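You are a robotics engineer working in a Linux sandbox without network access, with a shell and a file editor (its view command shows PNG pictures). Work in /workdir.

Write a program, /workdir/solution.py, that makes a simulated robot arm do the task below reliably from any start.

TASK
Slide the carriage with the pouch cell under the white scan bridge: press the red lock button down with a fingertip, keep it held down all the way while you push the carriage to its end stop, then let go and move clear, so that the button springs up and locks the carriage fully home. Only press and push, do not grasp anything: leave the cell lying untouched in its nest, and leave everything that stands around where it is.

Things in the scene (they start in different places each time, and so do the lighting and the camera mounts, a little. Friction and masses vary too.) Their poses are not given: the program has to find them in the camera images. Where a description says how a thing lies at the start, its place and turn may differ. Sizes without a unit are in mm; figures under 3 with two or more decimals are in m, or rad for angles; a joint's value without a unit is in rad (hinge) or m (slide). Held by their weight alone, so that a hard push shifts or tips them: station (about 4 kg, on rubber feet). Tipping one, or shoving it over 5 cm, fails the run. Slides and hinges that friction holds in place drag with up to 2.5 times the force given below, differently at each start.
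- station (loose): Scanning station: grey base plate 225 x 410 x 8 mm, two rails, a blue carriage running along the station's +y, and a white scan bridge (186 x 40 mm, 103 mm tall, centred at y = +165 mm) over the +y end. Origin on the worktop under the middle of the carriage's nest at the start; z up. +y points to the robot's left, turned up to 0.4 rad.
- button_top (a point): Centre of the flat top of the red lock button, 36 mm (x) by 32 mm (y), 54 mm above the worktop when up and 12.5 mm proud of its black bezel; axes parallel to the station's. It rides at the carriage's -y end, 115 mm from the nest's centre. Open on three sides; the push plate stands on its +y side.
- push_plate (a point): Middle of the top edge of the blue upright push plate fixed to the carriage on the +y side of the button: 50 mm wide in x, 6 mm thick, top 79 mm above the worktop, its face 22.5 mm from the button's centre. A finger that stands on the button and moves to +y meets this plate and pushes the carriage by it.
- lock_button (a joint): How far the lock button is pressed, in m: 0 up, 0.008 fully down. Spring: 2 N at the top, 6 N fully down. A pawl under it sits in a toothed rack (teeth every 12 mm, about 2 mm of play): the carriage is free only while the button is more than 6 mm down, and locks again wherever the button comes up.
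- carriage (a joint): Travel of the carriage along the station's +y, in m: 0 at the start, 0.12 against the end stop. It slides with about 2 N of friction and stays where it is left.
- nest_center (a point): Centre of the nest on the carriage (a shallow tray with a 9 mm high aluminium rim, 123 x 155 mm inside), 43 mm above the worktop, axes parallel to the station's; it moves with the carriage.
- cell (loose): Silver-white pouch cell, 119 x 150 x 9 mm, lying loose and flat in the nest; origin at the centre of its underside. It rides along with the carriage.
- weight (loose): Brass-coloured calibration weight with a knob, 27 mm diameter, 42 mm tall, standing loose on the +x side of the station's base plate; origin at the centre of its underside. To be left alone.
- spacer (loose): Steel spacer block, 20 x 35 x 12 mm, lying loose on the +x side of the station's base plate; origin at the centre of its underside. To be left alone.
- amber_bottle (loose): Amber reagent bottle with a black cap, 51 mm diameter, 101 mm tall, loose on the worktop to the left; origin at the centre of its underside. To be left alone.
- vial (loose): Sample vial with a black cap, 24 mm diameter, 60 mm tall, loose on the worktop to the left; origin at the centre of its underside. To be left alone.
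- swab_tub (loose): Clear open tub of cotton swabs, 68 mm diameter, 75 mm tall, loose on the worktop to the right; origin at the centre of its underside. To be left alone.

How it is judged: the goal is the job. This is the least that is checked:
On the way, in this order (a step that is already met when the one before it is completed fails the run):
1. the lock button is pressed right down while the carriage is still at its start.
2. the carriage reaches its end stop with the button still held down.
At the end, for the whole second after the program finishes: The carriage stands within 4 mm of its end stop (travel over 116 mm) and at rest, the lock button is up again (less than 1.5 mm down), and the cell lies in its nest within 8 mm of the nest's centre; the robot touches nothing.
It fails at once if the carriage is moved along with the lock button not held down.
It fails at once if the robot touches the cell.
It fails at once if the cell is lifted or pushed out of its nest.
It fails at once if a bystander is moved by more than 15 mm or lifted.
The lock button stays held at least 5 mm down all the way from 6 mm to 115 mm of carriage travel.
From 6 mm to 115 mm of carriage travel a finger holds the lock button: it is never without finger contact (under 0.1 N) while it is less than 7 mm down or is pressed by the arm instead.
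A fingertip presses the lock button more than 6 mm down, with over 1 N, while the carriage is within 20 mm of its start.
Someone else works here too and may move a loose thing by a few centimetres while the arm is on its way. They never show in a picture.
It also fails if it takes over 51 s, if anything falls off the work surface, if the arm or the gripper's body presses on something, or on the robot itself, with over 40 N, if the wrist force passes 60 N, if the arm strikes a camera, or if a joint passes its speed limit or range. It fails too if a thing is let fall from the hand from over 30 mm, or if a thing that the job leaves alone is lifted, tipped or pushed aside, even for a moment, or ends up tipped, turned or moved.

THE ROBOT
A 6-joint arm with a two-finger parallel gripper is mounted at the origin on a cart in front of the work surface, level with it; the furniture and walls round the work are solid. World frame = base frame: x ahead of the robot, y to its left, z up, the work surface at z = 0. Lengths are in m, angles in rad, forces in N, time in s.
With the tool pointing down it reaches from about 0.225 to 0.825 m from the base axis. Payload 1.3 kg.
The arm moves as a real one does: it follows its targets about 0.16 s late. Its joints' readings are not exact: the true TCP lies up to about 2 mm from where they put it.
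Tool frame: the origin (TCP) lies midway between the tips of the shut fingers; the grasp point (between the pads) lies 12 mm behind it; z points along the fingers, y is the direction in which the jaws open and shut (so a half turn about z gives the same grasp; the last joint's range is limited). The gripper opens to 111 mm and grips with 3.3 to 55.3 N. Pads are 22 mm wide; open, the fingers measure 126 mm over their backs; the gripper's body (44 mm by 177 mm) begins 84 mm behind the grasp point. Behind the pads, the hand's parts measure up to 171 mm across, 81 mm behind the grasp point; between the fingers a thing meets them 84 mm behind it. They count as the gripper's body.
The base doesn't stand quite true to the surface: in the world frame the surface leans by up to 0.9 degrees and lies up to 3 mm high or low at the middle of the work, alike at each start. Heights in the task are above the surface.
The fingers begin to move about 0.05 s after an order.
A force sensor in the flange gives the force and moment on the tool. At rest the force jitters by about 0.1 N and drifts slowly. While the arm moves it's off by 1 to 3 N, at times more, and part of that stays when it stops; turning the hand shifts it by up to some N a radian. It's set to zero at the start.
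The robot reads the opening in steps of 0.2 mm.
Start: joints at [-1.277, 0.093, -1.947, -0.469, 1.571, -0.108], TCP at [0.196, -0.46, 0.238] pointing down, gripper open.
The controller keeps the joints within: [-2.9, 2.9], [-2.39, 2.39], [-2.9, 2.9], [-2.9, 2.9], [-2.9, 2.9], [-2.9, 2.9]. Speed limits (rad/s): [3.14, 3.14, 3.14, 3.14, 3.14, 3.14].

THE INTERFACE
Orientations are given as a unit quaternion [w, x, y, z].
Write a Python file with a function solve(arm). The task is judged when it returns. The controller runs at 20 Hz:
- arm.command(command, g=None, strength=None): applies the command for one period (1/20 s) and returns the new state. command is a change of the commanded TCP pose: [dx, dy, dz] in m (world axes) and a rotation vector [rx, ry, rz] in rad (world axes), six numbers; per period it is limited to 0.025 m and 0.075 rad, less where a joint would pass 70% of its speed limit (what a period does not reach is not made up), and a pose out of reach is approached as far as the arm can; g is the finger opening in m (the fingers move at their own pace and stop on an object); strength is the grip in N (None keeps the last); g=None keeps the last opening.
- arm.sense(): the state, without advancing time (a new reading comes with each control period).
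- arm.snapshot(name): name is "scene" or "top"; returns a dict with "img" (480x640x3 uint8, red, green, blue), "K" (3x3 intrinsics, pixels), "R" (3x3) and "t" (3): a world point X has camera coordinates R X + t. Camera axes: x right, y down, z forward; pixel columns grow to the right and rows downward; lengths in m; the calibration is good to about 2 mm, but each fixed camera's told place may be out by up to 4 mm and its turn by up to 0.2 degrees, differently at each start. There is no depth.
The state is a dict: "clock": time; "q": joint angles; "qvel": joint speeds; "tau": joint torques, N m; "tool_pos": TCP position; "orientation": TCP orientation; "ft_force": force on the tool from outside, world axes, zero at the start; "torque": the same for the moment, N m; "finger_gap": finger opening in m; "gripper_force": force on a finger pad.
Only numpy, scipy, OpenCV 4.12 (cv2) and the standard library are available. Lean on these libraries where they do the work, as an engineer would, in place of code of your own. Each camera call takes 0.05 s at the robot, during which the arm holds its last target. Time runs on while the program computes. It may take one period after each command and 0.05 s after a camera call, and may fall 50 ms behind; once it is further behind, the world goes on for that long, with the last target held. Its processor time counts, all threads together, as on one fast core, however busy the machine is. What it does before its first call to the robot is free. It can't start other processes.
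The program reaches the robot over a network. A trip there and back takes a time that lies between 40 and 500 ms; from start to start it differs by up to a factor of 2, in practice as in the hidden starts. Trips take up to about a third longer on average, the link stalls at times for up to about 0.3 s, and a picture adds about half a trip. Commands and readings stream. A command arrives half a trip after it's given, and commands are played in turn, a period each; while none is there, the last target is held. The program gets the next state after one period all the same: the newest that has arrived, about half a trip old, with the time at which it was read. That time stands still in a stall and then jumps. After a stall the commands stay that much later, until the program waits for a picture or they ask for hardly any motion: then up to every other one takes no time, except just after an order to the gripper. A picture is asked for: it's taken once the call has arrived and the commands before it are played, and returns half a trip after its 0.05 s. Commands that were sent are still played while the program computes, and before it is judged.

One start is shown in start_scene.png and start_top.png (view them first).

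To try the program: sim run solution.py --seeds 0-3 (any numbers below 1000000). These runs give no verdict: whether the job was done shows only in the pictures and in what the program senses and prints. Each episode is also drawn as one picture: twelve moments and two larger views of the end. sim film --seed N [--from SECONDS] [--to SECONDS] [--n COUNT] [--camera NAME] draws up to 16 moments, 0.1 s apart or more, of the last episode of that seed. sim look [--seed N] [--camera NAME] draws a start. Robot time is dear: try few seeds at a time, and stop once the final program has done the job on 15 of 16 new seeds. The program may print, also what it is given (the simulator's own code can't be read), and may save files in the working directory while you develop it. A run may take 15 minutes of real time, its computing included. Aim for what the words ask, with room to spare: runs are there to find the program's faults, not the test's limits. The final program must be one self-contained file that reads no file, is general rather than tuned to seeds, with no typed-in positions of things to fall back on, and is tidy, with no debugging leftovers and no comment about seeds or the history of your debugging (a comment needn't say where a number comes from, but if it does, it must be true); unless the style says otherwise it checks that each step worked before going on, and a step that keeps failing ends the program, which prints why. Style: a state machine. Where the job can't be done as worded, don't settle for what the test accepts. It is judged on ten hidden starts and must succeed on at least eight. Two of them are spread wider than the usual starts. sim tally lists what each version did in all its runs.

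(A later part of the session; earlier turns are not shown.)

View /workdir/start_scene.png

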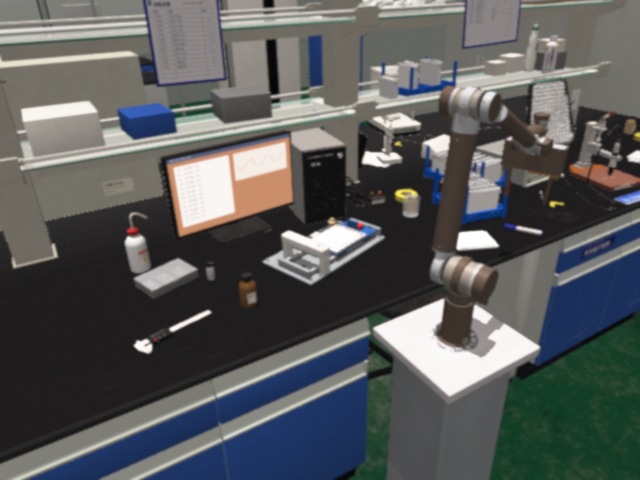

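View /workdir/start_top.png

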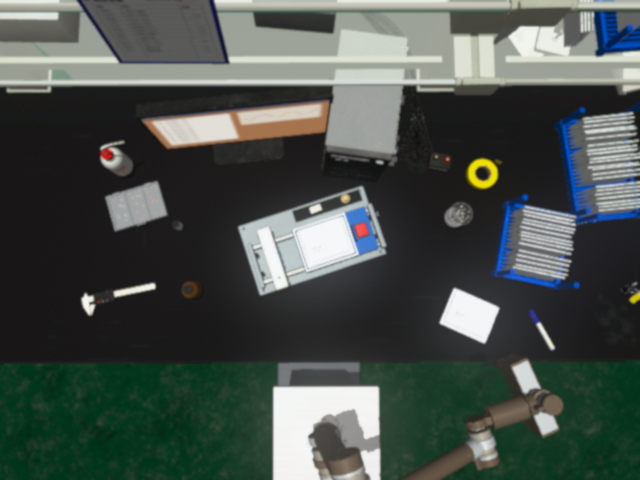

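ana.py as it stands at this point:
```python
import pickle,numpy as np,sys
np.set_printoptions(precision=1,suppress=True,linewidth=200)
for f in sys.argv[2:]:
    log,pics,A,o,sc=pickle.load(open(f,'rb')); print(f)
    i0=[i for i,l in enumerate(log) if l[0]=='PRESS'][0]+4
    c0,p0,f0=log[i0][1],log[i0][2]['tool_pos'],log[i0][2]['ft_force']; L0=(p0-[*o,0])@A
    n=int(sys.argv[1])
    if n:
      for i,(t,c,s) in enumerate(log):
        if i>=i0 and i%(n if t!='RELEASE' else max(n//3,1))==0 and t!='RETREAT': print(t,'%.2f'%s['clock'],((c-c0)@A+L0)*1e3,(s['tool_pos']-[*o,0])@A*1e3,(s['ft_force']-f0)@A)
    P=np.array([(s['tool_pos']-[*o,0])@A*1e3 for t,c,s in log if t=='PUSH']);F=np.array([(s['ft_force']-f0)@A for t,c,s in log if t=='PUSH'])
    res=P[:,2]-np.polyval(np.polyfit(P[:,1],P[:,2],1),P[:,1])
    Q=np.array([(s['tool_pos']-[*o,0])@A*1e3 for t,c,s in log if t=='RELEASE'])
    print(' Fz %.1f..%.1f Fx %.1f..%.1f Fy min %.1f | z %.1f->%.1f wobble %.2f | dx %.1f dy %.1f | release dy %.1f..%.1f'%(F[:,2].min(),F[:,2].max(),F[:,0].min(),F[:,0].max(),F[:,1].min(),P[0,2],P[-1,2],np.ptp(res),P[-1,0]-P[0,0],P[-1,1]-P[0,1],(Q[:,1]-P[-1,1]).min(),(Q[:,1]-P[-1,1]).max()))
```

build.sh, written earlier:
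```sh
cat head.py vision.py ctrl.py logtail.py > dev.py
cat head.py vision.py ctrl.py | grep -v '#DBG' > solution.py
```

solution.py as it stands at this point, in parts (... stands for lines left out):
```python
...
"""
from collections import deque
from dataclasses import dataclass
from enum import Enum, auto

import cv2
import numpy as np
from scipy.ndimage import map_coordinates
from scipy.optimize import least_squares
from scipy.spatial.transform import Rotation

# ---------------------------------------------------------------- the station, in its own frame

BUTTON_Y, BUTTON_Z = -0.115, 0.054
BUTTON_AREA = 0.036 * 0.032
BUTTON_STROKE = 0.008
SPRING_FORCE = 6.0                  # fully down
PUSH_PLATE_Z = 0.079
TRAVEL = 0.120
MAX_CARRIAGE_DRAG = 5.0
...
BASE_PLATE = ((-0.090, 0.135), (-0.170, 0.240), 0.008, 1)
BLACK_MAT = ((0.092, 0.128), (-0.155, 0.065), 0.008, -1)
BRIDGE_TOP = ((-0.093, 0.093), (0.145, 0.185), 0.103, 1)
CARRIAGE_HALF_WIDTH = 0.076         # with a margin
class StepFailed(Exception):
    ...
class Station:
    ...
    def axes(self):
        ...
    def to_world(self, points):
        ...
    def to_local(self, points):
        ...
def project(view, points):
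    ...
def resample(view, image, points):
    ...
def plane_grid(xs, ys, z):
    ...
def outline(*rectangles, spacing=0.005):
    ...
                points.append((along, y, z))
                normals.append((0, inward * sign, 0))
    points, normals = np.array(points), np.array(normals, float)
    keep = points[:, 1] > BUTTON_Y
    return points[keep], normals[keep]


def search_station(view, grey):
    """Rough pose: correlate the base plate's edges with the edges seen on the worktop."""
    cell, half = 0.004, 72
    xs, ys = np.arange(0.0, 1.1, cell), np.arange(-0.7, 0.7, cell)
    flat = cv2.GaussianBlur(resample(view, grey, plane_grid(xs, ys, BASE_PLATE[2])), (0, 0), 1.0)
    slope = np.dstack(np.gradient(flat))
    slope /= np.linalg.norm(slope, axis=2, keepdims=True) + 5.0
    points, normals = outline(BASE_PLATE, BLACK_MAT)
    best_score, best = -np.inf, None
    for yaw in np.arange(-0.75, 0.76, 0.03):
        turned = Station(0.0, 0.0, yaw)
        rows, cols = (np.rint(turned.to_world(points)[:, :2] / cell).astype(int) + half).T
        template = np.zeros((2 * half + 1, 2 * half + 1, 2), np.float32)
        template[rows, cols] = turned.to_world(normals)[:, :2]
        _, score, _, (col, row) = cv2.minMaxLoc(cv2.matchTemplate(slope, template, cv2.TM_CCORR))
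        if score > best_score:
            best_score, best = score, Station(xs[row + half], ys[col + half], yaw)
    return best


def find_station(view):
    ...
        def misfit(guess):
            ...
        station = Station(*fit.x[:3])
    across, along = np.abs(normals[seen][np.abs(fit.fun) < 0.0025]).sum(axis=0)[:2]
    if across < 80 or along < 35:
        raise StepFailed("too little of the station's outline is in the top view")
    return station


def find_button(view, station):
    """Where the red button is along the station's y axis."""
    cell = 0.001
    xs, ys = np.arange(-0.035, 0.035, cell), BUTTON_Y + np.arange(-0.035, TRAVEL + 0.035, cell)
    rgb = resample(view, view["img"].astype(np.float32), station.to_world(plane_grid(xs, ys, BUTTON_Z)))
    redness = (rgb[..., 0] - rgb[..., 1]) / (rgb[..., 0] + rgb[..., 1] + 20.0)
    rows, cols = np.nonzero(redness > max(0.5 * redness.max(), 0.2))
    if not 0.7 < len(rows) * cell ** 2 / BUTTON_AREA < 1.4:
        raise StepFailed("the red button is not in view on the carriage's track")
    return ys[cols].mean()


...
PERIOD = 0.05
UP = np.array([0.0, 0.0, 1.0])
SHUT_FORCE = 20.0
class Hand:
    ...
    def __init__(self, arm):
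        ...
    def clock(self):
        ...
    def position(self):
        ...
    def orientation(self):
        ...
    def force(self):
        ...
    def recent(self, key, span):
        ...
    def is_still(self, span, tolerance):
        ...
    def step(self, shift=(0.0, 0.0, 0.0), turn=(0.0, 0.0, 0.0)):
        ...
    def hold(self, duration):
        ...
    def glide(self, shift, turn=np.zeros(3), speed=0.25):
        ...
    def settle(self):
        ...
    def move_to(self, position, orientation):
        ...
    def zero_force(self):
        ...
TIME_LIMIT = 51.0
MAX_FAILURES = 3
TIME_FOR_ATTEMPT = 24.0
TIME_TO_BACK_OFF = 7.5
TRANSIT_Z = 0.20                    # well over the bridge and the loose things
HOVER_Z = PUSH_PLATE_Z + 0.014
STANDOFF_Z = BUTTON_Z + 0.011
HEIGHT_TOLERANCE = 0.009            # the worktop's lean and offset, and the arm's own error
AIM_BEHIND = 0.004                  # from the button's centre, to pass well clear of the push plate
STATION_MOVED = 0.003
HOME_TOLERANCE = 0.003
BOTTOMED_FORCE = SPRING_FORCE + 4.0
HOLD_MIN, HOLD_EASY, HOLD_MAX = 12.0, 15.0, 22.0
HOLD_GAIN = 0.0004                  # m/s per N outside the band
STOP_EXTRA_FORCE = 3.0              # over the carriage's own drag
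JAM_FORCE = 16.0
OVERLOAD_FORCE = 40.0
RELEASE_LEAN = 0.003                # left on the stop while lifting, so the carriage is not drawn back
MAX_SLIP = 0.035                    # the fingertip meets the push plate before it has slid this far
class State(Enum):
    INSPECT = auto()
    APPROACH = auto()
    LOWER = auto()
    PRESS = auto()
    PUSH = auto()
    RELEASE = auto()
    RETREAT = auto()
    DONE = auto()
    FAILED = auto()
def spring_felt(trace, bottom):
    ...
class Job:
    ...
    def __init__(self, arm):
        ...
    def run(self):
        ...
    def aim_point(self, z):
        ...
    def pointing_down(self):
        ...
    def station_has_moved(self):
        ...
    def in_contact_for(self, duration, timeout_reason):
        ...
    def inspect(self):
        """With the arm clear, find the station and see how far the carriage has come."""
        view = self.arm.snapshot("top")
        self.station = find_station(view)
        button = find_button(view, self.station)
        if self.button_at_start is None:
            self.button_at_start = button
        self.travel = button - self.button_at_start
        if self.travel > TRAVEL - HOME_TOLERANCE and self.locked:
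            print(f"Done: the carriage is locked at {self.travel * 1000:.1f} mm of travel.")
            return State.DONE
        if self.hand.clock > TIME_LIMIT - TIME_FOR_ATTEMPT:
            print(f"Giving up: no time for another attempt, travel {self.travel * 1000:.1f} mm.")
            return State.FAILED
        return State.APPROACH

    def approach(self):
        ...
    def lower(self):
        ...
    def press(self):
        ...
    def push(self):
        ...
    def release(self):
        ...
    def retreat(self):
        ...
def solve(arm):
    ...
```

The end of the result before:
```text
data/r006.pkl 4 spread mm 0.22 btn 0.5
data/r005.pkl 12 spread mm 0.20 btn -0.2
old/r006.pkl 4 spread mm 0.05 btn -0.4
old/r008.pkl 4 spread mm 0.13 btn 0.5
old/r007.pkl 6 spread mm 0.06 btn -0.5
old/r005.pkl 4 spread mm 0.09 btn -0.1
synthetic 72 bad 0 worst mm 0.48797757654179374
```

```bash
cd /workdir; rm old/*; mv data/r*.pkl old; for s in 101 103; do sim run dev.py --seeds $s | grep -v -e 'button x' -e Station; done; python3 ana.py 0 data/r005.pkl;  python3 ana.py 6 data/r006.pkl | grep -v -e PRESS -e PUSH
```

```text
seed 101: ran (32.86 s, 0.9 s of it while the program computed)
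  peaks (forces smoothed over 0.04 s; joint_speed as a share of its limit): {'wrist_N': 19.88, 'joint_speed': 0.28}
  printed:
       0.00 INSPECT
       fit 219.0 56.0 [228.  62.] 0.00057 0.00098
       0.00 APPROACH
       fit 213.0 56.0 [228.  62.] 0.00057 0.001
       5.63 LOWER
       fit 212.0 56.0 [228.  62.] 0.00057 0.001
       8.72 PRESS
       press 0.04434819689818169 3.4518904565495094
       15.19 PUSH
       stop 0.12004179652302566 5.562762383699765 [-7.00151013 -8.6194003  15.12080197]
       24.59 RELEASE
       release 3.3160183051867183
       26.94 RETREAT
       30.64 INSPECT
       fit 218.0 56.0 [228.  62.] 0.00057 0.00097
    Done: the carriage is locked at 119.6 mm of travel.
seed 101 drawn, picture: /workdir/pics/film_27_101.png
1 run
seed 103: ran (34.41 s, 0.85 s of it while the program computed)
  peaks (forces smoothed over 0.04 s; joint_speed as a share of its limit): {'wrist_N': 18.74, 'joint_speed': 0.25}
  printed:
       0.00 INSPECT
       fit 217.0 56.0 [228.  62.] 0.00036 0.00085
       0.00 APPROACH
       fit 200.0 56.0 [228.  62.] 0.00037 0.00086
       5.22 LOWER
       fit 201.0 56.0 [228.  62.] 0.00038 0.00086
       8.28 PRESS
       press 0.04383233522082296 3.4153565801303585
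       14.73 PUSH
       stop 0.12029644057503625 5.236460471749824 [-1.79405608 -8.44621119 11.46180118]
       26.49 RELEASE
       release 3.7165588002570953
       28.79 RETREAT
       32.24 INSPECT
       fit 216.0 56.0 [228.  62.] 0.00037 0.00086
    Done: the carriage is locked at 119.4 mm of travel.
seed 103 drawn, picture: /workdir/pics/film_28_103.png
1 run
data/r005.pkl
 Fz 10.5..17.7 Fx -9.5..-0.9 Fy min -9.0 | z 44.4->46.5 wobble 0.31 | dx -0.1 dy 120.0 | release dy -0.2..6.0
data/r006.pkl
RELEASE 26.59 [ 0.1 25.4 41.2] [-0.3  1.3 46.1] [-1.6 -9.5 10.4]
RELEASE 26.69 [ 0.1 23.7 41.6] [-0.2  1.7 46.1] [-1.7 -8.4  9.9]
RELEASE 26.79 [ 0.  21.  42.2] [-0.1  2.4 46.1] [-1.9 -9.4  9.8]
RELEASE 26.88 [-0.  17.8 43. ] [-0.1  2.8 46. ] [-1.7 -8.8  9.5]
RELEASE 26.99 [-0.1 14.2 43.8] [-0.1  2.9 46.1] [-0.9 -9.   9. ]
RELEASE 27.09 [-0.1 10.8 44.6] [-0.1  2.9 46. ] [-0.3 -7.5  9. ]
RELEASE 27.19 [-0.2  7.8 45.2] [-0.1  2.8 46. ] [ 0.3 -5.8  9.4]
RELEASE 27.29 [-0.2  5.6 45.7] [-0.1  2.7 45.8] [-0.7 -3.2 10.9]
RELEASE 27.39 [-0.2  4.5 46. ] [-0.1  2.7 45.7] [-0.4 -0.9 12.2]
RELEASE 27.49 [-0.2  4.3 46.7] [-0.1  2.6 45.6] [-1.2  1.  13.7]
RELEASE 27.59 [-0.2  4.3 48.1] [-0.1  2.6 45.6] [-2.5  1.9 13.7]
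RELEASE 27.69 [-0.2  4.3 49.5] [-0.1  2.6 45.7] [-1.8  1.2 12.4]
RELEASE 27.79 [-0.2  4.3 50.9] [-0.1  2.6 45.8] [ 0.8 -0.5  7.5]
RELEASE 27.88 [-0.2  4.3 52.3] [-0.2  2.7 46.1] [ 2.4 -1.3  4.6]
RELEASE 27.99 [-0.2  4.3 53.7] [-0.2  2.7 47.4] [ 3.1 -1.6  4.1]
RELEASE 28.08 [-0.2  4.3 55.1] [-0.3  2.7 49.1] [ 3.4 -2.2  3. ]
RELEASE 28.19 [-0.2  4.3 56.5] [-1.3  3.4 50.4] [ 2.3 -1.4  2.6]
RELEASE 28.29 [-0.2  4.3 57.9] [-2.   3.9 51.8] [ 2.5 -1.3  1.8]
RELEASE 28.38 [-0.2  4.3 59.3] [-2.5  4.2 53. ] [ 2.5 -1.3  1.1]
RELEASE 28.48 [-0.2  4.3 60.7] [-3.2  4.7 53.9] [1.5 0.  0.2]
RELEASE 28.58 [-0.2  4.3 62.1] [-3.5  5.6 54.8] [ 0.5  0.2 -0.9]
RELEASE 28.69 [-0.2  4.3 63.5] [-1.6  6.2 57.5] [ 0.3  0.3 -0.6]
RELEASE 28.79 [-0.2  4.3 64.9] [-0.8  6.3 59.5] [ 0.2  0.1 -0.2]
 Fz 5.8..18.2 Fx -6.7..3.8 Fy min -8.7 | z 43.8->46.1 wobble 0.55 | dx -0.4 dy 120.3 | release dy 0.0..5.1
```

```bash
cd /workdir; sim run solution.py --seeds 200-207 | grep -v -e printed; sim run solution.py --seeds 208-215 | grep -v printed
```

```text
seed 200: ran (31.21 s, 0.9 s of it while the program computed)
  peaks (forces smoothed over 0.04 s; joint_speed as a share of its limit): {'wrist_N': 28.62, 'joint_speed': 0.36}
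    Done: the carriage is locked at 119.8 mm of travel.
seed 201: ran (33.15 s, 0.87 s of it while the program computed)
  peaks (forces smoothed over 0.04 s; joint_speed as a share of its limit): {'wrist_N': 25.59, 'joint_speed': 0.3}
    Done: the carriage is locked at 119.7 mm of travel.
seed 202: ran (32.9 s, 0.9 s of it while the program computed)
  peaks (forces smoothed over 0.04 s; joint_speed as a share of its limit): {'wrist_N': 18.61, 'joint_speed': 0.28}
    Done: the carriage is locked at 120.1 mm of travel.
seed 203: ran (31.35 s, 0.85 s of it while the program computed)
  peaks (forces smoothed over 0.04 s; joint_speed as a share of its limit): {'wrist_N': 26.65, 'joint_speed': 0.36}
    Done: the carriage is locked at 119.7 mm of travel.
seed 204: ran (30.82 s, 0.9 s of it while the program computed)
  peaks (forces smoothed over 0.04 s; joint_speed as a share of its limit): {'wrist_N': 25.21, 'joint_speed': 0.37}
    Done: the carriage is locked at 119.4 mm of travel.
seed 205: ran (34.23 s, 1.11 s of it while the program computed)
  peaks (forces smoothed over 0.04 s; joint_speed as a share of its limit): {'wrist_N': 29.67, 'joint_speed': 0.35}
    Giving up: no time for another attempt, travel 66.6 mm.
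seed 206: ran (32.06 s, 0.88 s of it while the program computed)
  peaks (forces smoothed over 0.04 s; joint_speed as a share of its limit): {'wrist_N': 20.86, 'joint_speed': 0.35}
    Done: the carriage is locked at 120.3 mm of travel.
seed 207: ran (32.16 s, 0.86 s of it while the program computed)
  peaks (forces smoothed over 0.04 s; joint_speed as a share of its limit): {'wrist_N': 26.46, 'joint_speed': 0.29}
    Done: the carriage is locked at 119.8 mm of travel.
seed 200 drawn, picture: /workdir/pics/film_36_200.png
seed 201 drawn, picture: /workdir/pics/film_36_201.png
seed 202 drawn, picture: /workdir/pics/film_36_202.png
seed 203 drawn, picture: /workdir/pics/film_36_203.png
seed 204 drawn, picture: /workdir/pics/film_36_204.png
seed 205 drawn, picture: /workdir/pics/film_36_205.png
seed 206 drawn, picture: /workdir/pics/film_36_206.png
seed 207 drawn, picture: /workdir/pics/film_36_207.png
8 run
seed 208: ran (32.66 s, 0.83 s of it while the program computed)
  peaks (forces smoothed over 0.04 s; joint_speed as a share of its limit): {'wrist_N': 20.52, 'joint_speed': 0.28}
    Done: the carriage is locked at 119.4 mm of travel.
seed 209: ran (30.4 s, 0.84 s of it while the program computed)
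  peaks (forces smoothed over 0.04 s; joint_speed as a share of its limit): {'wrist_N': 30.4, 'joint_speed': 0.41}
    Done: the carriage is locked at 119.4 mm of travel.
seed 210: ran (32.25 s, 0.85 s of it while the program computed)
  peaks (forces smoothed over 0.04 s; joint_speed as a share of its limit): {'wrist_N': 18.44, 'joint_speed': 0.29}
    Done: the carriage is locked at 119.9 mm of travel.
seed 211: ran (30.96 s, 0.81 s of it while the program computed)
  peaks (forces smoothed over 0.04 s; joint_speed as a share of its limit): {'wrist_N': 18.47, 'joint_speed': 0.27}
    Done: the carriage is locked at 119.3 mm of travel.
seed 212: ran (32.32 s, 0.87 s of it while the program computed)
  peaks (forces smoothed over 0.04 s; joint_speed as a share of its limit): {'wrist_N': 18.95, 'joint_speed': 0.25}
    Done: the carriage is locked at 120.0 mm of travel.
seed 213: ran (31.17 s, 0.85 s of it while the program computed)
  peaks (forces smoothed over 0.04 s; joint_speed as a share of its limit): {'wrist_N': 28.83, 'joint_speed': 0.34}
    Done: the carriage is locked at 119.7 mm of travel.
seed 214: ran (33.62 s, 0.88 s of it while the program computed)
  peaks (forces smoothed over 0.04 s; joint_speed as a share of its limit): {'wrist_N': 16.88, 'joint_speed': 0.21}
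    Done: the carriage is locked at 119.9 mm of travel.
seed 215: ran (35.7 s, 0.85 s of it while the program computed)
  peaks (forces smoothed over 0.04 s; joint_speed as a share of its limit): {'wrist_N': 19.28, 'joint_speed': 0.24}
    Done: the carriage is locked at 119.7 mm of travel.
seed 208 drawn, picture: /workdir/pics/film_44_208.png
seed 209 drawn, picture: /workdir/pics/film_44_209.png
seed 210 drawn, picture: /workdir/pics/film_44_210.png
seed 211 drawn, picture: /workdir/pics/film_44_211.png
seed 212 drawn, picture: /workdir/pics/film_44_212.png
seed 213 drawn, picture: /workdir/pics/film_44_213.png
seed 214 drawn, picture: /workdir/pics/film_44_214.png
seed 215 drawn, picture: /workdir/pics/film_44_215.png
8 run
```

View /workdir/pics/film_36_205.png

```bash
cd /workdir; mv data/r*.pkl old/ --backup=t; sim run dev.py --seeds 205; python3 ana.py 0 data/r005.pkl; python3 - <<'E'
import pickle
from solution import *
pics=pickle.load(open('data/r005.pkl','rb'))[1]; out=[]
for v in [pics[0],pics[1],pics[-2],pics[-1]]:
    s=find_station(v)
    im=cv2.resize(v['img'][150:330,200:440,::-1],None,fx=4,fy=4,interpolation=cv2.INTER_CUBIC)
    for p in project(v,s.to_world(outline(BASE_PLATE,BLACK_MAT,BRIDGE_TOP)[0])): cv2.circle(im,tuple(((p-[200,150]+.5)*4).astype(int).tolist()),1,(0,0,255),-1)
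    out.append(im)
cv2.imwrite('a.png',np.vstack([np.hstack(out[:2]),np.hstack(out[2:])]))
E
```

View /workdir/a.png

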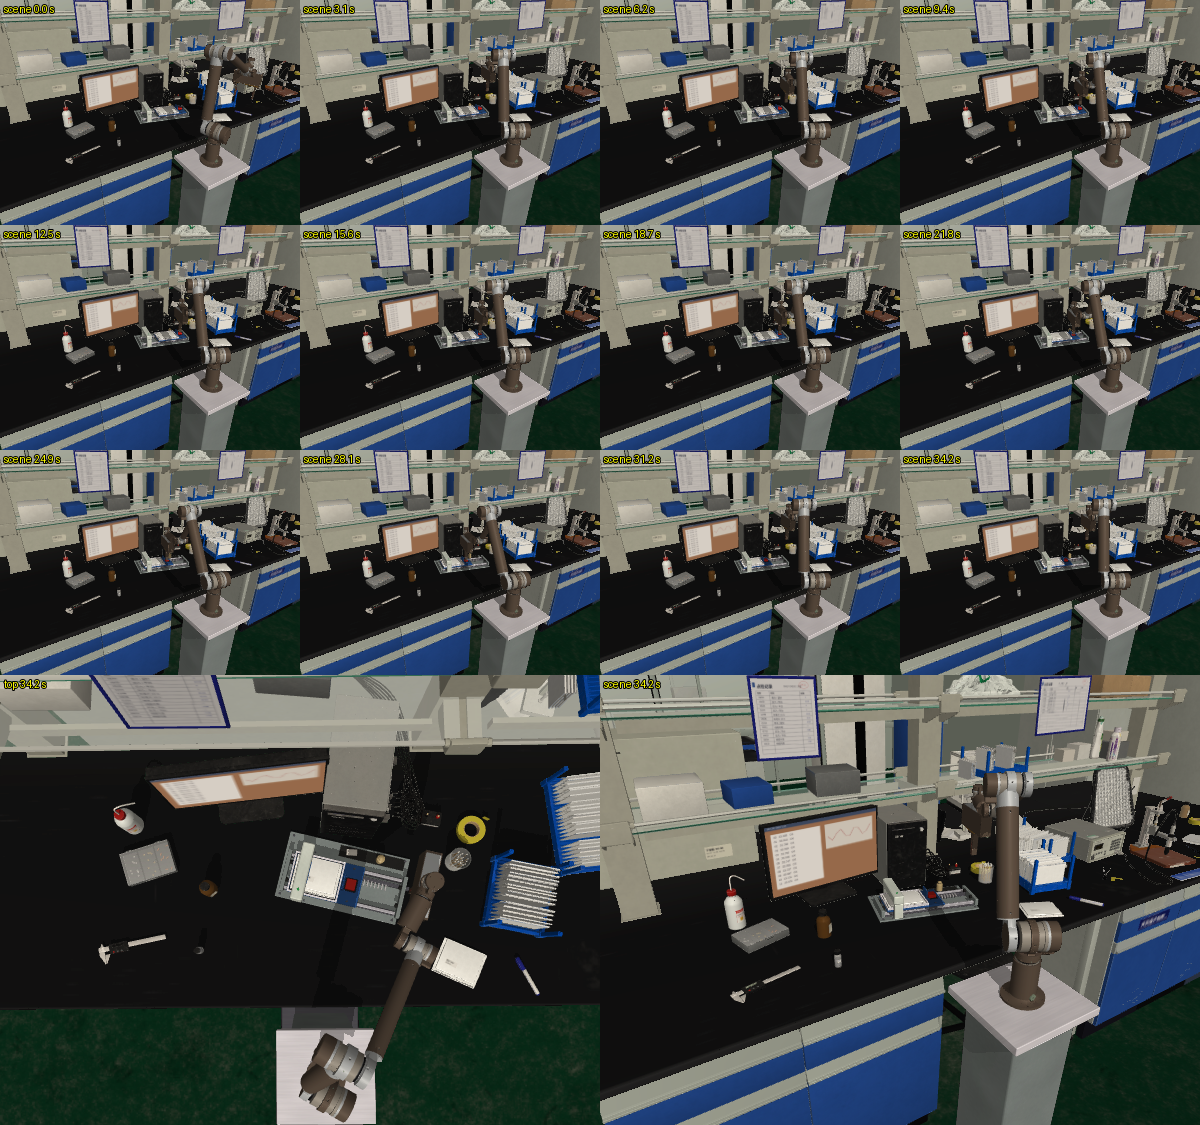

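```text
seed 205: ran (34.51 s, 1.1 s of it while the program computed)
  peaks (forces smoothed over 0.04 s; joint_speed as a share of its limit): {'wrist_N': 29.67, 'joint_speed': 0.35}
  printed:
       0.00 INSPECT
       fit 202.0 41.0 [228.  62.] 0.00039 0.00123
       button x -0.00066202629543694 1.1223958333333333
       Station(x=np.float64(0.6018315133247889), y=np.float64(-0.1433951626928238), yaw=np.float64(-0.24927743812698133)) 0.0
       0.00 APPROACH
       fit 210.0 56.0 [228.  62.] 0.00041 0.00118
       fit 208.0 56.0 [228.  62.] 0.00043 0.00117
       7.26 LOWER
       fit 208.0 56.0 [228.  62.] 0.0004 0.0012
       10.32 PRESS
       press 0.04374321473909156 3.868321142626488
       17.15 PUSH
       stop 0.11999492413652936 4.481764476779908 [-8.00923497 -7.58687806 14.46796763]
       26.65 RELEASE
       release 3.949157205752131
       29.00 RETREAT
       32.35 INSPECT
       fit 209.0 56.0 [228.  62.] 0.00039 0.00118
       button x -8.288973384027648e-05 1.1414930555555556
       Station(x=np.float64(0.6146992517566847), y=np.float64(-0.09260199675548675), yaw=np.float64(-0.24854461156683935)) 0.06660928427125888
    Giving up: no time for another attempt, travel 66.6 mm.
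seed 205 drawn, picture: /workdir/pics/film_45_205.png
1 run
data/r005.pkl
 Fz 10.5..24.2 Fx -17.6..-4.9 Fy min -7.8 | z 43.7->45.8 wobble 0.41 | dx 0.1 dy 120.0 | release dy -0.3..3.5
```

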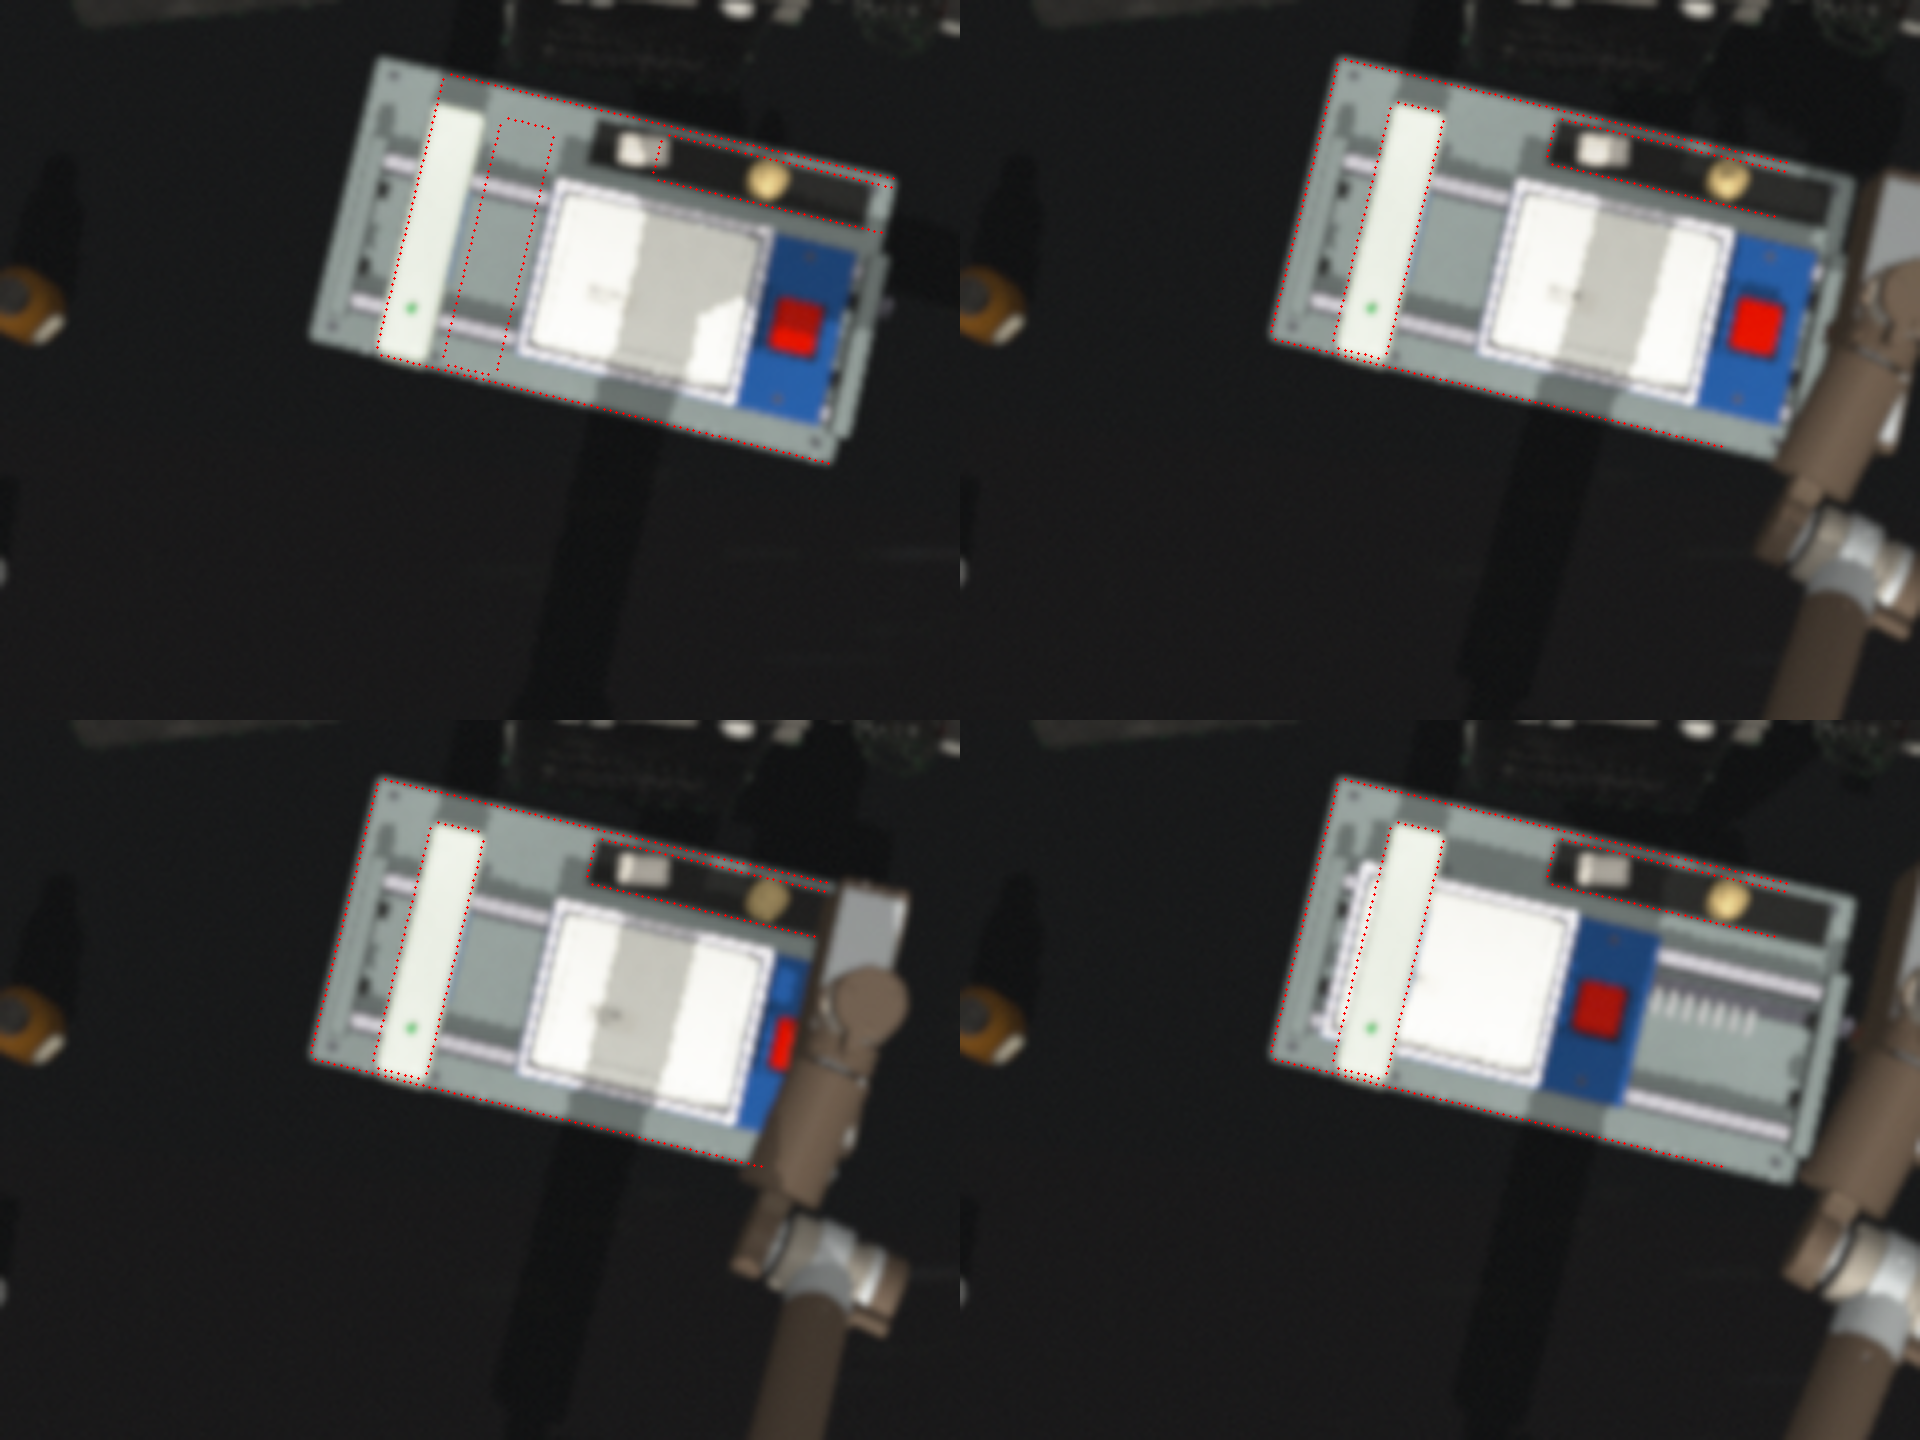

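```bash
cd /workdir; cp solution.py sol_prev.py; python3 - <<'E'
s=open('vision.py').read()
a=s.index("def search_station"); b=s.index("def find_button")
s=s[:a]+'''def rough_poses(view, grey, count=3):
    """The poses at which the base plate's edges correlate best with those seen on the worktop."""
    cell, half = 0.004, 72
    xs, ys = np.arange(0.0, 1.1, cell), np.arange(-0.7, 0.7, cell)
    yaws = np.arange(-0.75, 0.76, 0.03)
    flat = cv2.GaussianBlur(resample(view, grey, plane_grid(xs, ys, BASE_PLATE[2])), (0, 0), 1.0)
    # Relative contrast: an edge against the black worktop outweighs one of white against grey.
    slope = np.dstack(np.gradient(np.log1p(flat)))
    slope /= np.linalg.norm(slope, axis=2, keepdims=True) + 0.2
    points, normals = outline(BASE_PLATE, BLACK_MAT)
    scores = []
    for yaw in yaws:
        turned = Station(0.0, 0.0, yaw)
        rows, cols = (np.rint(turned.to_world(points)[:, :2] / cell).astype(int) + half).T
        template = np.zeros((2 * half + 1, 2 * half + 1, 2), np.float32)
        template[rows, cols] = turned.to_world(normals)[:, :2]
        scores.append(cv2.matchTemplate(slope, template, cv2.TM_CCORR))
    best, best_yaw = np.max(scores, axis=0), yaws[np.argmax(scores, axis=0)]
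    for _ in range(count):
        col, row = cv2.minMaxLoc(best)[3]
        yield Station(xs[row + half], ys[col + half], best_yaw[row, col])
        cv2.circle(best, (col, row), 3, 0.0, cv2.FILLED)


def fit_outline(view, spline, station):
    """Refine a pose. Also gives the share of the outline that fits, in the worse of its two directions."""
    points, normals = outline(BASE_PLATE, BLACK_MAT, BRIDGE_TOP)
    # The middle of the bridge is left out, since the white nest passes under it.
    clean = (np.abs(points[:, 0]) > CARRIAGE_HALF_WIDTH) | (points[:, 1] > BRIDGE_TOP[1][1] + 0.01)
    points, normals = points[clean], normals[clean]
    for reach in (0.010, 0.006):
        offsets = np.arange(-reach, reach, 0.0004)
        probes = station.to_world(points[:, None] + offsets[:, None] * normals[:, None])
        profiles = map_coordinates(spline, project(view, probes).T[::-1], prefilter=False).T
        rise = np.gradient(profiles, offsets * 1000, axis=1)
        peak = rise.argmax(axis=1)
        seen = (rise.max(axis=1) > 3.0) & (peak > 0) & (peak < len(offsets) - 1)
        if seen.sum() < 50:
            return station, 0.0
        edges = probes[np.arange(len(points)), peak][seen]

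        def misfit(guess):
            *pose, bloom = guess        # bright things look a little larger than they are
            return np.sum((Station(*pose).to_local(edges) - points[seen]) * normals[seen], axis=1) + bloom

        fit = least_squares(misfit, [station.x, station.y, station.yaw, 0.0], loss="cauchy", f_scale=0.001)
        station = Station(*fit.x[:3])
    fitting = normals[seen][np.abs(fit.fun) < 0.0025]
    return station, np.min(np.abs(fitting[:, :2]).sum(axis=0) / np.abs(normals[:, :2]).sum(axis=0))


def find_station(view):
    """Pose of the station from the top view, in which the arm may hide a part of it."""
    grey = cv2.cvtColor(view["img"], cv2.COLOR_RGB2GRAY).astype(np.float32)
    spline = spline_filter(grey)
    fits = [fit_outline(view, spline, pose) for pose in rough_poses(view, grey)]
    station, share = max(fits, key=lambda fit: fit[1])
    if share < 0.55:
        raise StepFailed("too little of the station's outline is in the top view")
    return station


'''+s[b:]
s=s.replace("import map_coordinates","import map_coordinates, spline_filter")
open('vision.py','w').write(s)
s=open('ctrl.py').read()
s=s.replace('''        if self.button_at_start is None:
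''','''        if self.button_at_start is None:
            if abs(button - BUTTON_Y) > 0.008:
                raise StepFailed("the button is not where the station's outline puts it")
''')
open('ctrl.py','w').write(s)
E
sh build.sh; mkdir -p looks; for s in $(seq 300 359); do p=$(sim look --seed $s --camera top | sed 's/picture: //'); mv $p looks/$s.png; done
cat > tv4.py <<'E'
import pickle,glob,numpy as np,cv2,time
from solution import *
import sol_prev
cv2.setNumThreads(1)
def fits(v):
    g=cv2.cvtColor(v["img"], cv2.COLOR_RGB2GRAY).astype(np.float32); sp=spline_filter(g)
    F=[fit_outline(v,sp,p) for p in rough_poses(v,g)]; b=max(F,key=lambda f:f[1])
    far=[f[1] for f in F if np.hypot(f[0].x-b[0].x,f[0].y-b[0].y)>.004]
    return b[0],b[1],max(far+[0]),np.hypot(F[0][0].x-b[0].x,F[0][0].y-b[0].y)<.004
files=glob.glob('data/r*.pkl')+glob.glob('old/r*'); rng=np.random.default_rng(0); E=[];SH=[]
for f in files:
    pics=pickle.load(open(f,'rb'))[1]; t=time.process_time(); R=[fits(v) for v in pics]; t=(time.process_time()-t)/len(pics)
    B=np.array([r[0].to_world([0,-.115,0]) for r in R]); print(f,'spread %.2f share>=%.2f rival<=%.2f first %s btn %.1f %.1f t %.2f'%(1e3*np.ptp(B,axis=0).max(),min(r[1] for r in R),max(r[2] for r in R),all(r[3] for r in R),1e3*find_button(pics[0],R[0][0])+115,1e3*find_button(pics[-1],R[-1][0])+115,t))
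    a,b=pics[0]['img'],pics[-2]['img']; m=cv2.morphologyEx((np.abs(a.astype(int)-b).max(2)>25).astype(np.uint8),cv2.MORPH_CLOSE,np.ones((9,9)))>0
    for k in range(12):
        s=R[0][0]; t=Station(s.x+rng.uniform(-.04,.04),s.y+rng.uniform(-.04,.04),s.yaw+rng.uniform(-.15,.15))
        P=np.array([[0,-.15,.008],[.1,.2,.008],[-.1,.2,.008]]); M=cv2.getAffineTransform(*[project(pics[0],q.to_world(P)).astype(np.float32) for q in(s,t)])
        im=cv2.warpAffine(a,M,(640,480),flags=cv2.INTER_CUBIC); im[m]=b[m]; im=(im*rng.uniform(.5,1)).astype(np.uint8)
        r=fits({**pics[0],'img':im}); E.append(np.linalg.norm(r[0].to_world([0,-.115,0])-t.to_world([0,-.115,0]))); SH.append(r[1])
print('synthetic',len(E),'worst',max(E)*1e3,'min share',np.sort(SH)[:4])
out=[];pb=0
for f in sorted(glob.glob('looks/*.png')):
    v={**pics[0],'img':cv2.imread(f)[...,::-1].copy()}; r=fits(v)
    try: btn=1e3*find_button(v,r[0])+115
    except StepFailed: btn=999
    try: q=sol_prev.find_station(v); pb+=np.hypot(q.x-r[0].x,q.y-r[0].y)>.004
    except Exception: pb+=1
    out.append((r[1],r[2],r[3],btn,r[0].x,r[0].y,r[0].yaw))
o=np.array(out,float); print('looks min',o.min(0).round(2),'max',o.max(0).round(2),'prev differs',pb)
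E
python3 tv4.py
```

```text
data/r005.pkl spread 0.16 share>=0.90 rival<=0.66 first True btn 0.1 119.1 t 0.30
old/r006.pkl spread 0.23 share>=0.88 rival<=0.77 first True btn 0.5 119.8 t 0.29
Traceback (most recent call last):
  File "/workdir/tv4.py", line 13, in <module>
    B=np.array([r[0].to_world([0,-.115,0]) for r in R]); print(f,'spread %.2f share>=%.2f rival<=%.2f first %s btn %.1f %.1f t %.2f'%(1e3*np.ptp(B,axis=0).max(),min(r[1] for r in R),max(r[2] for r in R),all(r[3] for r in R),1e3*find_button(pics[0],R[0][0])+115,1e3*find_button(pics[-1],R[-1][0])+115,t))
                                                                                                                                                                                                                                                                         ~~~~~~~~~~~^^^^^^^^^^^^^^^^^^^
  File "/workdir/solution.py", line 165, in find_button
    raise StepFailed("the red button is not in view on the carriage's track")
solution.StepFailed: the red button is not in view on the carriage's track
```

```bash
cd /workdir; sed -i 's/1e3\*find_button(pics\[-1\],R\[-1\]\[0\])+115/(1e3*find_button(pics[-1],R[-1][0])+115 if len(pics)<9 else -1)/' tv4.py; python3 tv4.py
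```

```text
data/r005.pkl spread 0.16 share>=0.90 rival<=0.66 first True btn 0.1 119.1 t 0.32
old/r006.pkl spread 0.23 share>=0.88 rival<=0.77 first True btn 0.5 119.8 t 0.29
old/r005.pkl.~1~ spread 0.20 share>=0.90 rival<=0.61 first True btn -0.2 -1.0 t 0.30
old/r006.pkl.~1~ spread 0.27 share>=0.87 rival<=0.77 first True btn 0.5 118.9 t 0.30
old/r005.pkl spread 0.11 share>=0.90 rival<=0.61 first True btn -0.2 119.4 t 0.30
synthetic 60 worst 0.5164834821109009 min share [0.68859649 0.70614035 0.74561404 0.75438596]
looks min [ 0.65  0.    1.   -6.31  0.41 -0.19 -0.36] max [0.99 0.73 1.   0.77 0.64 0.13 0.45] prev differs 4
```

```bash
cd /workdir; for r in 205 400-407 408-415; do sim run solution.py --seeds $r | grep -v -e printed -e drawn; done; sim tally solution.py; ls pics | grep -E '_4[01][0-9]'
```

```text
seed 205: ran (32.19 s, 0.97 s of it while the program computed)
  peaks (forces smoothed over 0.04 s; joint_speed as a share of its limit): {'wrist_N': 30.65, 'joint_speed': 0.35}
    Done: the carriage is locked at 119.1 mm of travel.
1 run
seed 400: ran (31.37 s, 0.93 s of it while the program computed)
  peaks (forces smoothed over 0.04 s; joint_speed as a share of its limit): {'wrist_N': 27.85, 'joint_speed': 0.34}
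    Done: the carriage is locked at 119.8 mm of travel.
seed 401: ran (32.57 s, 0.96 s of it while the program computed)
  peaks (forces smoothed over 0.04 s; joint_speed as a share of its limit): {'wrist_N': 18.16, 'joint_speed': 0.24}
    Done: the carriage is locked at 120.2 mm of travel.
seed 402: ran (31.22 s, 0.99 s of it while the program computed)
  peaks (forces smoothed over 0.04 s; joint_speed as a share of its limit): {'wrist_N': 29.82, 'joint_speed': 0.37}
    Done: the carriage is locked at 119.4 mm of travel.
seed 403: ran (32.24 s, 1.0 s of it while the program computed)
  peaks (forces smoothed over 0.04 s; joint_speed as a share of its limit): {'wrist_N': 23.13, 'joint_speed': 0.26}
    Done: the carriage is locked at 120.0 mm of travel.
seed 404: ran (32.2 s, 0.93 s of it while the program computed)
  peaks (forces smoothed over 0.04 s; joint_speed as a share of its limit): {'wrist_N': 28.55, 'joint_speed': 0.28}
    Done: the carriage is locked at 118.9 mm of travel.
seed 405: ran (33.18 s, 0.96 s of it while the program computed)
  peaks (forces smoothed over 0.04 s; joint_speed as a share of its limit): {'wrist_N': 16.86, 'joint_speed': 0.24}
    Done: the carriage is locked at 120.2 mm of travel.
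seed 406: ran (32.29 s, 0.98 s of it while the program computed)
  peaks (forces smoothed over 0.04 s; joint_speed as a share of its limit): {'wrist_N': 23.59, 'joint_speed': 0.33}
    Done: the carriage is locked at 119.5 mm of travel.
seed 407: ran (31.86 s, 0.96 s of it while the program computed)
  peaks (forces smoothed over 0.04 s; joint_speed as a share of its limit): {'wrist_N': 27.53, 'joint_speed': 0.32}
    Done: the carriage is locked at 120.6 mm of travel.
8 run
seed 408: ran (30.36 s, 0.97 s of it while the program computed)
  peaks (forces smoothed over 0.04 s; joint_speed as a share of its limit): {'wrist_N': 26.32, 'joint_speed': 0.42}
    Done: the carriage is locked at 119.9 mm of travel.
seed 409: ran (32.16 s, 0.96 s of it while the program computed)
  peaks (forces smoothed over 0.04 s; joint_speed as a share of its limit): {'wrist_N': 18.63, 'joint_speed': 0.25}
    Done: the carriage is locked at 119.6 mm of travel.
seed 410: ran (30.56 s, 0.96 s of it while the program computed)
  peaks (forces smoothed over 0.04 s; joint_speed as a share of its limit): {'wrist_N': 32.12, 'joint_speed': 0.36}
    Done: the carriage is locked at 120.0 mm of travel.
seed 411: ran (31.76 s, 0.98 s of it while the program computed)
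  peaks (forces smoothed over 0.04 s; joint_speed as a share of its limit): {'wrist_N': 23.91, 'joint_speed': 0.27}
    Done: the carriage is locked at 120.3 mm of travel.
seed 412: ran (30.25 s, 0.96 s of it while the program computed)
  peaks (forces smoothed over 0.04 s; joint_speed as a share of its limit): {'wrist_N': 31.68, 'joint_speed': 0.41}
    Done: the carriage is locked at 119.1 mm of travel.
seed 413: ran (30.41 s, 0.94 s of it while the program computed)
  peaks (forces smoothed over 0.04 s; joint_speed as a share of its limit): {'wrist_N': 29.81, 'joint_speed': 0.38}
    Done: the carriage is locked at 120.0 mm of travel.
seed 414: ran (32.41 s, 0.95 s of it while the program computed)
  peaks (forces smoothed over 0.04 s; joint_speed as a share of its limit): {'wrist_N': 28.01, 'joint_speed': 0.3}
    Done: the carriage is locked at 119.8 mm of travel.
seed 415: ran (32.41 s, 1.03 s of it while the program computed)
  peaks (forces smoothed over 0.04 s; joint_speed as a share of its limit): {'wrist_N': 22.97, 'joint_speed': 0.28}
    Done: the carriage is locked at 119.9 mm of travel.
8 run
versions 1-1: 4 runs
version 2, exp.py: 1 runs, on seeds 0; peak wrist force 28 N, highest fall 0 mm, largest shift of a thing to be left alone 0 mm
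version 3, dev.py: 2 runs, on seeds 1-2; peak wrist force 28 N, highest fall 0 mm, largest shift of a thing to be left alone 0 mm
version 4, dev.py: 4 runs, on seeds 3-6; peak wrist force 25 N, highest fall 0 mm, largest shift of a thing to be left alone 0 mm
version 5, dev.py: 1 runs, on seeds 5; peak wrist force 28 N, highest fall 0 mm, largest shift of a thing to be left alone 0 mm
version 6, fa.py: 1 runs, on seeds 7; peak wrist force 28 N, highest fall 0 mm, largest shift of a thing to be left alone 0 mm
version 7, fb.py: 1 runs, on seeds 3; peak wrist force 28 N, highest fall 0 mm, largest shift of a thing to be left alone 0 mm
version 8, dev.py: 2 runs, on seeds 7-8; peak wrist force 28 N, highest fall 0 mm, largest shift of a thing to be left alone 0 mm
version 9, solution.py: 8 runs, on seeds 100-107; peak wrist force 32 N, highest fall 0 mm, largest shift of a thing to be left alone 0 mm
version 10, dev.py: 2 runs, on seeds 101,103; peak wrist force 28 N, highest fall 0 mm, largest shift of a thing to be left alone 0 mm
version 11, dev.py: 3 runs, on seeds 101,103,205; peak wrist force 30 N, highest fall 0 mm, largest shift of a thing to be left alone 0 mm
version 12, solution.py: 16 runs, on seeds 200-215; peak wrist force 30 N, highest fall 0 mm, largest shift of a thing to be left alone 0 mm
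version 13, solution.py as it stands: 17 runs, on seeds 205,400-415; peak wrist force 32 N, highest fall 0 mm, largest shift of a thing to be left alone 0 mm
film_54_400.png
film_54_401.png
film_54_402.png
film_54_403.png
film_54_404.png
film_54_405.png
film_54_406.png
film_54_407.png
film_62_408.png
film_62_409.png
film_62_410.png
film_62_411.png
film_62_412.png
film_62_413.png
film_62_414.png
film_62_415.png
```

```bash
cd /workdir; python3 - <<'E'
import cv2,glob,numpy as np
T=[cv2.resize(cv2.imread(f)[675+135:675+305,215:455],None,fx=2,fy=2,interpolation=cv2.INTER_CUBIC) for f in sorted(glob.glob('pics/film_*_4[01][0-9].png'))]
cv2.imwrite('a.png',np.vstack([np.hstack(T[i:i+4]) for i in range(0,16,4)]))
E
grep -n -i -E 'dbg|seed|pickle|open\(' solution.py; wc -l solution.py
```

View /workdir/a.png

```text
488 solution.py
```

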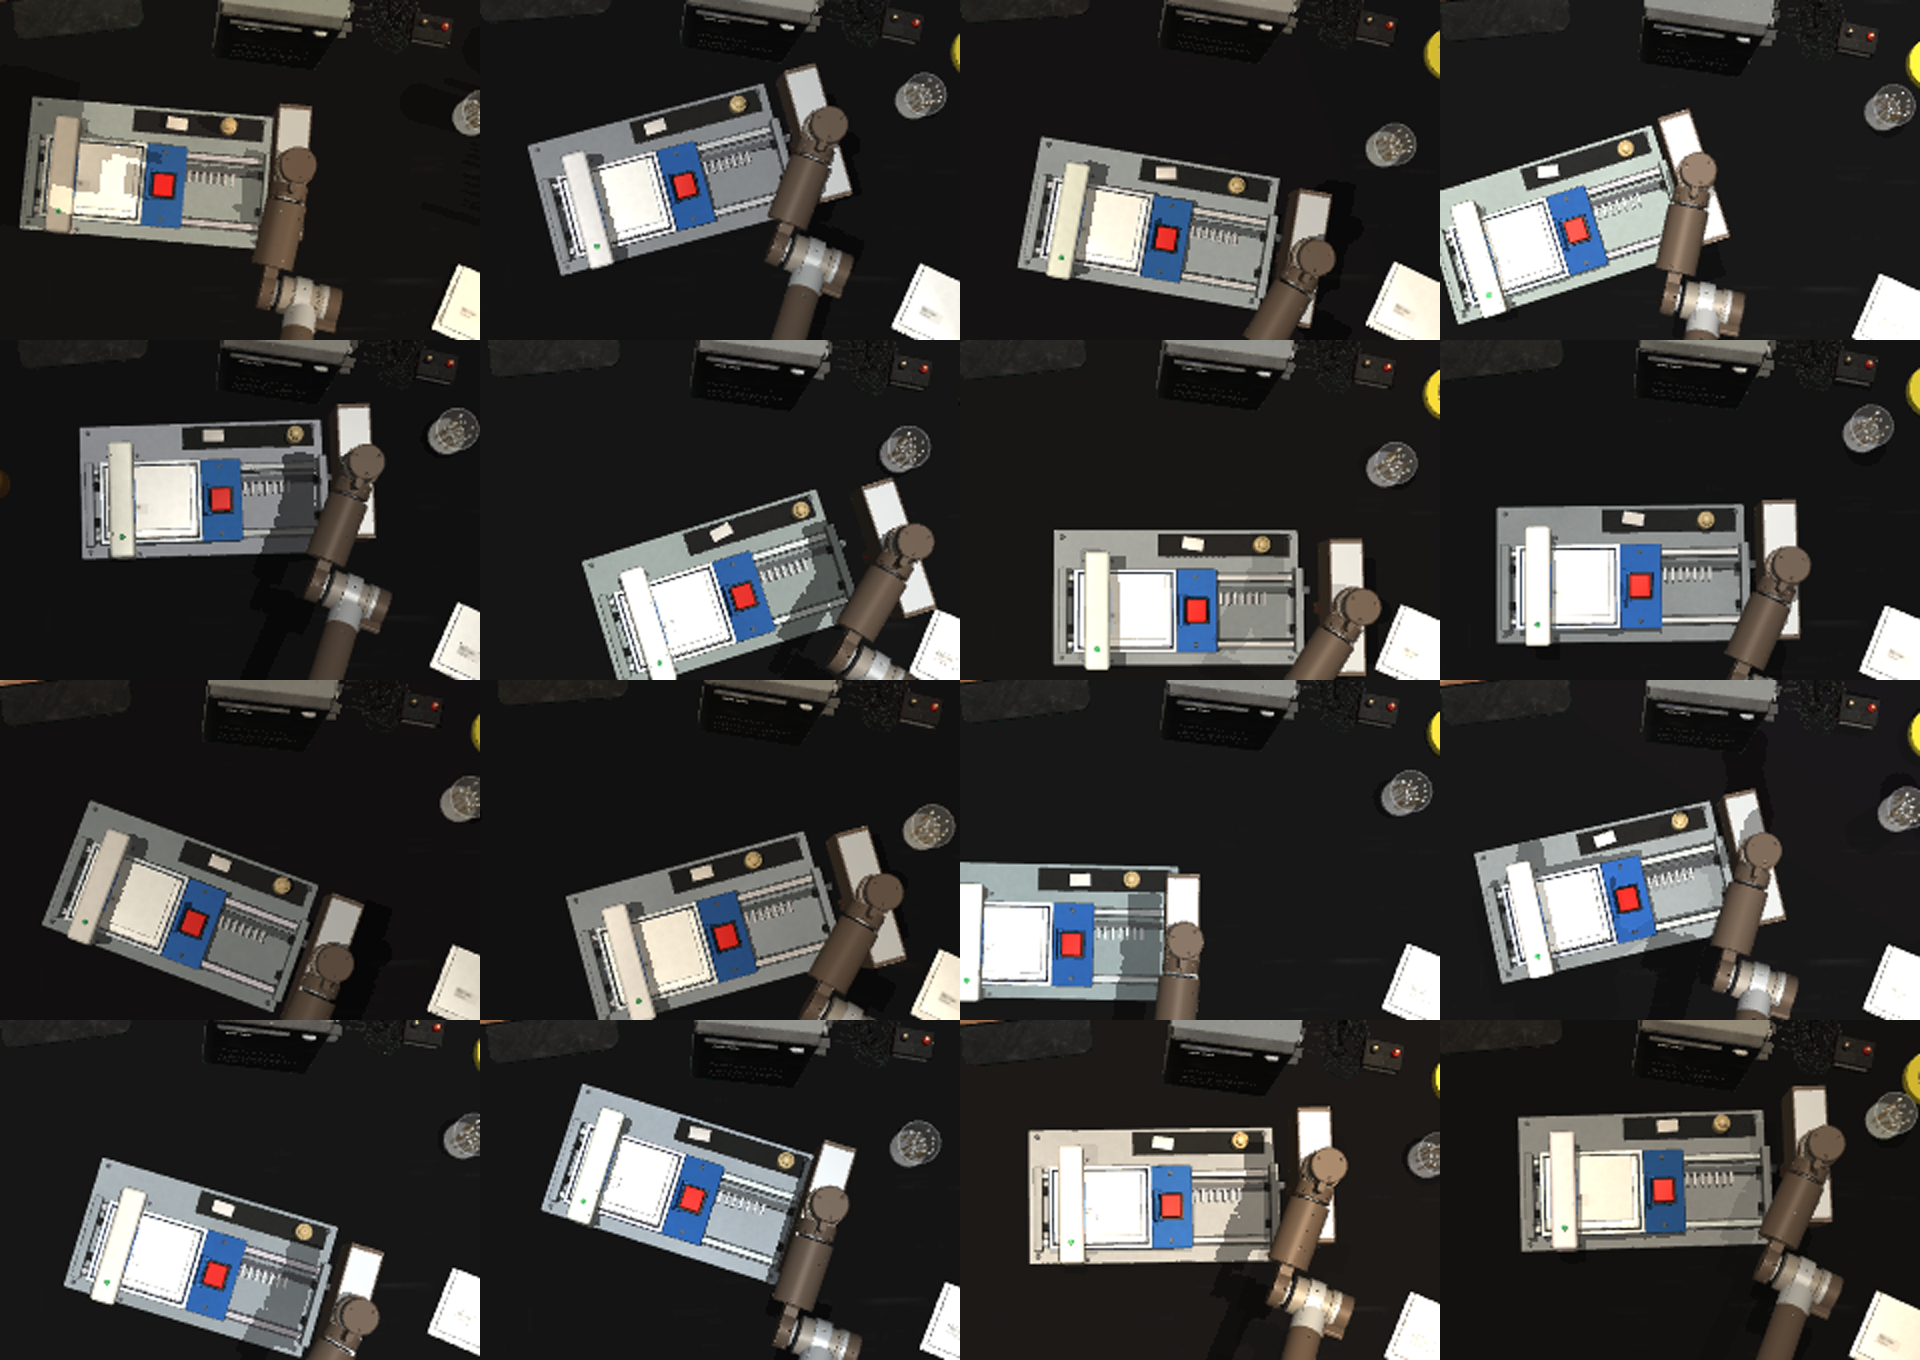

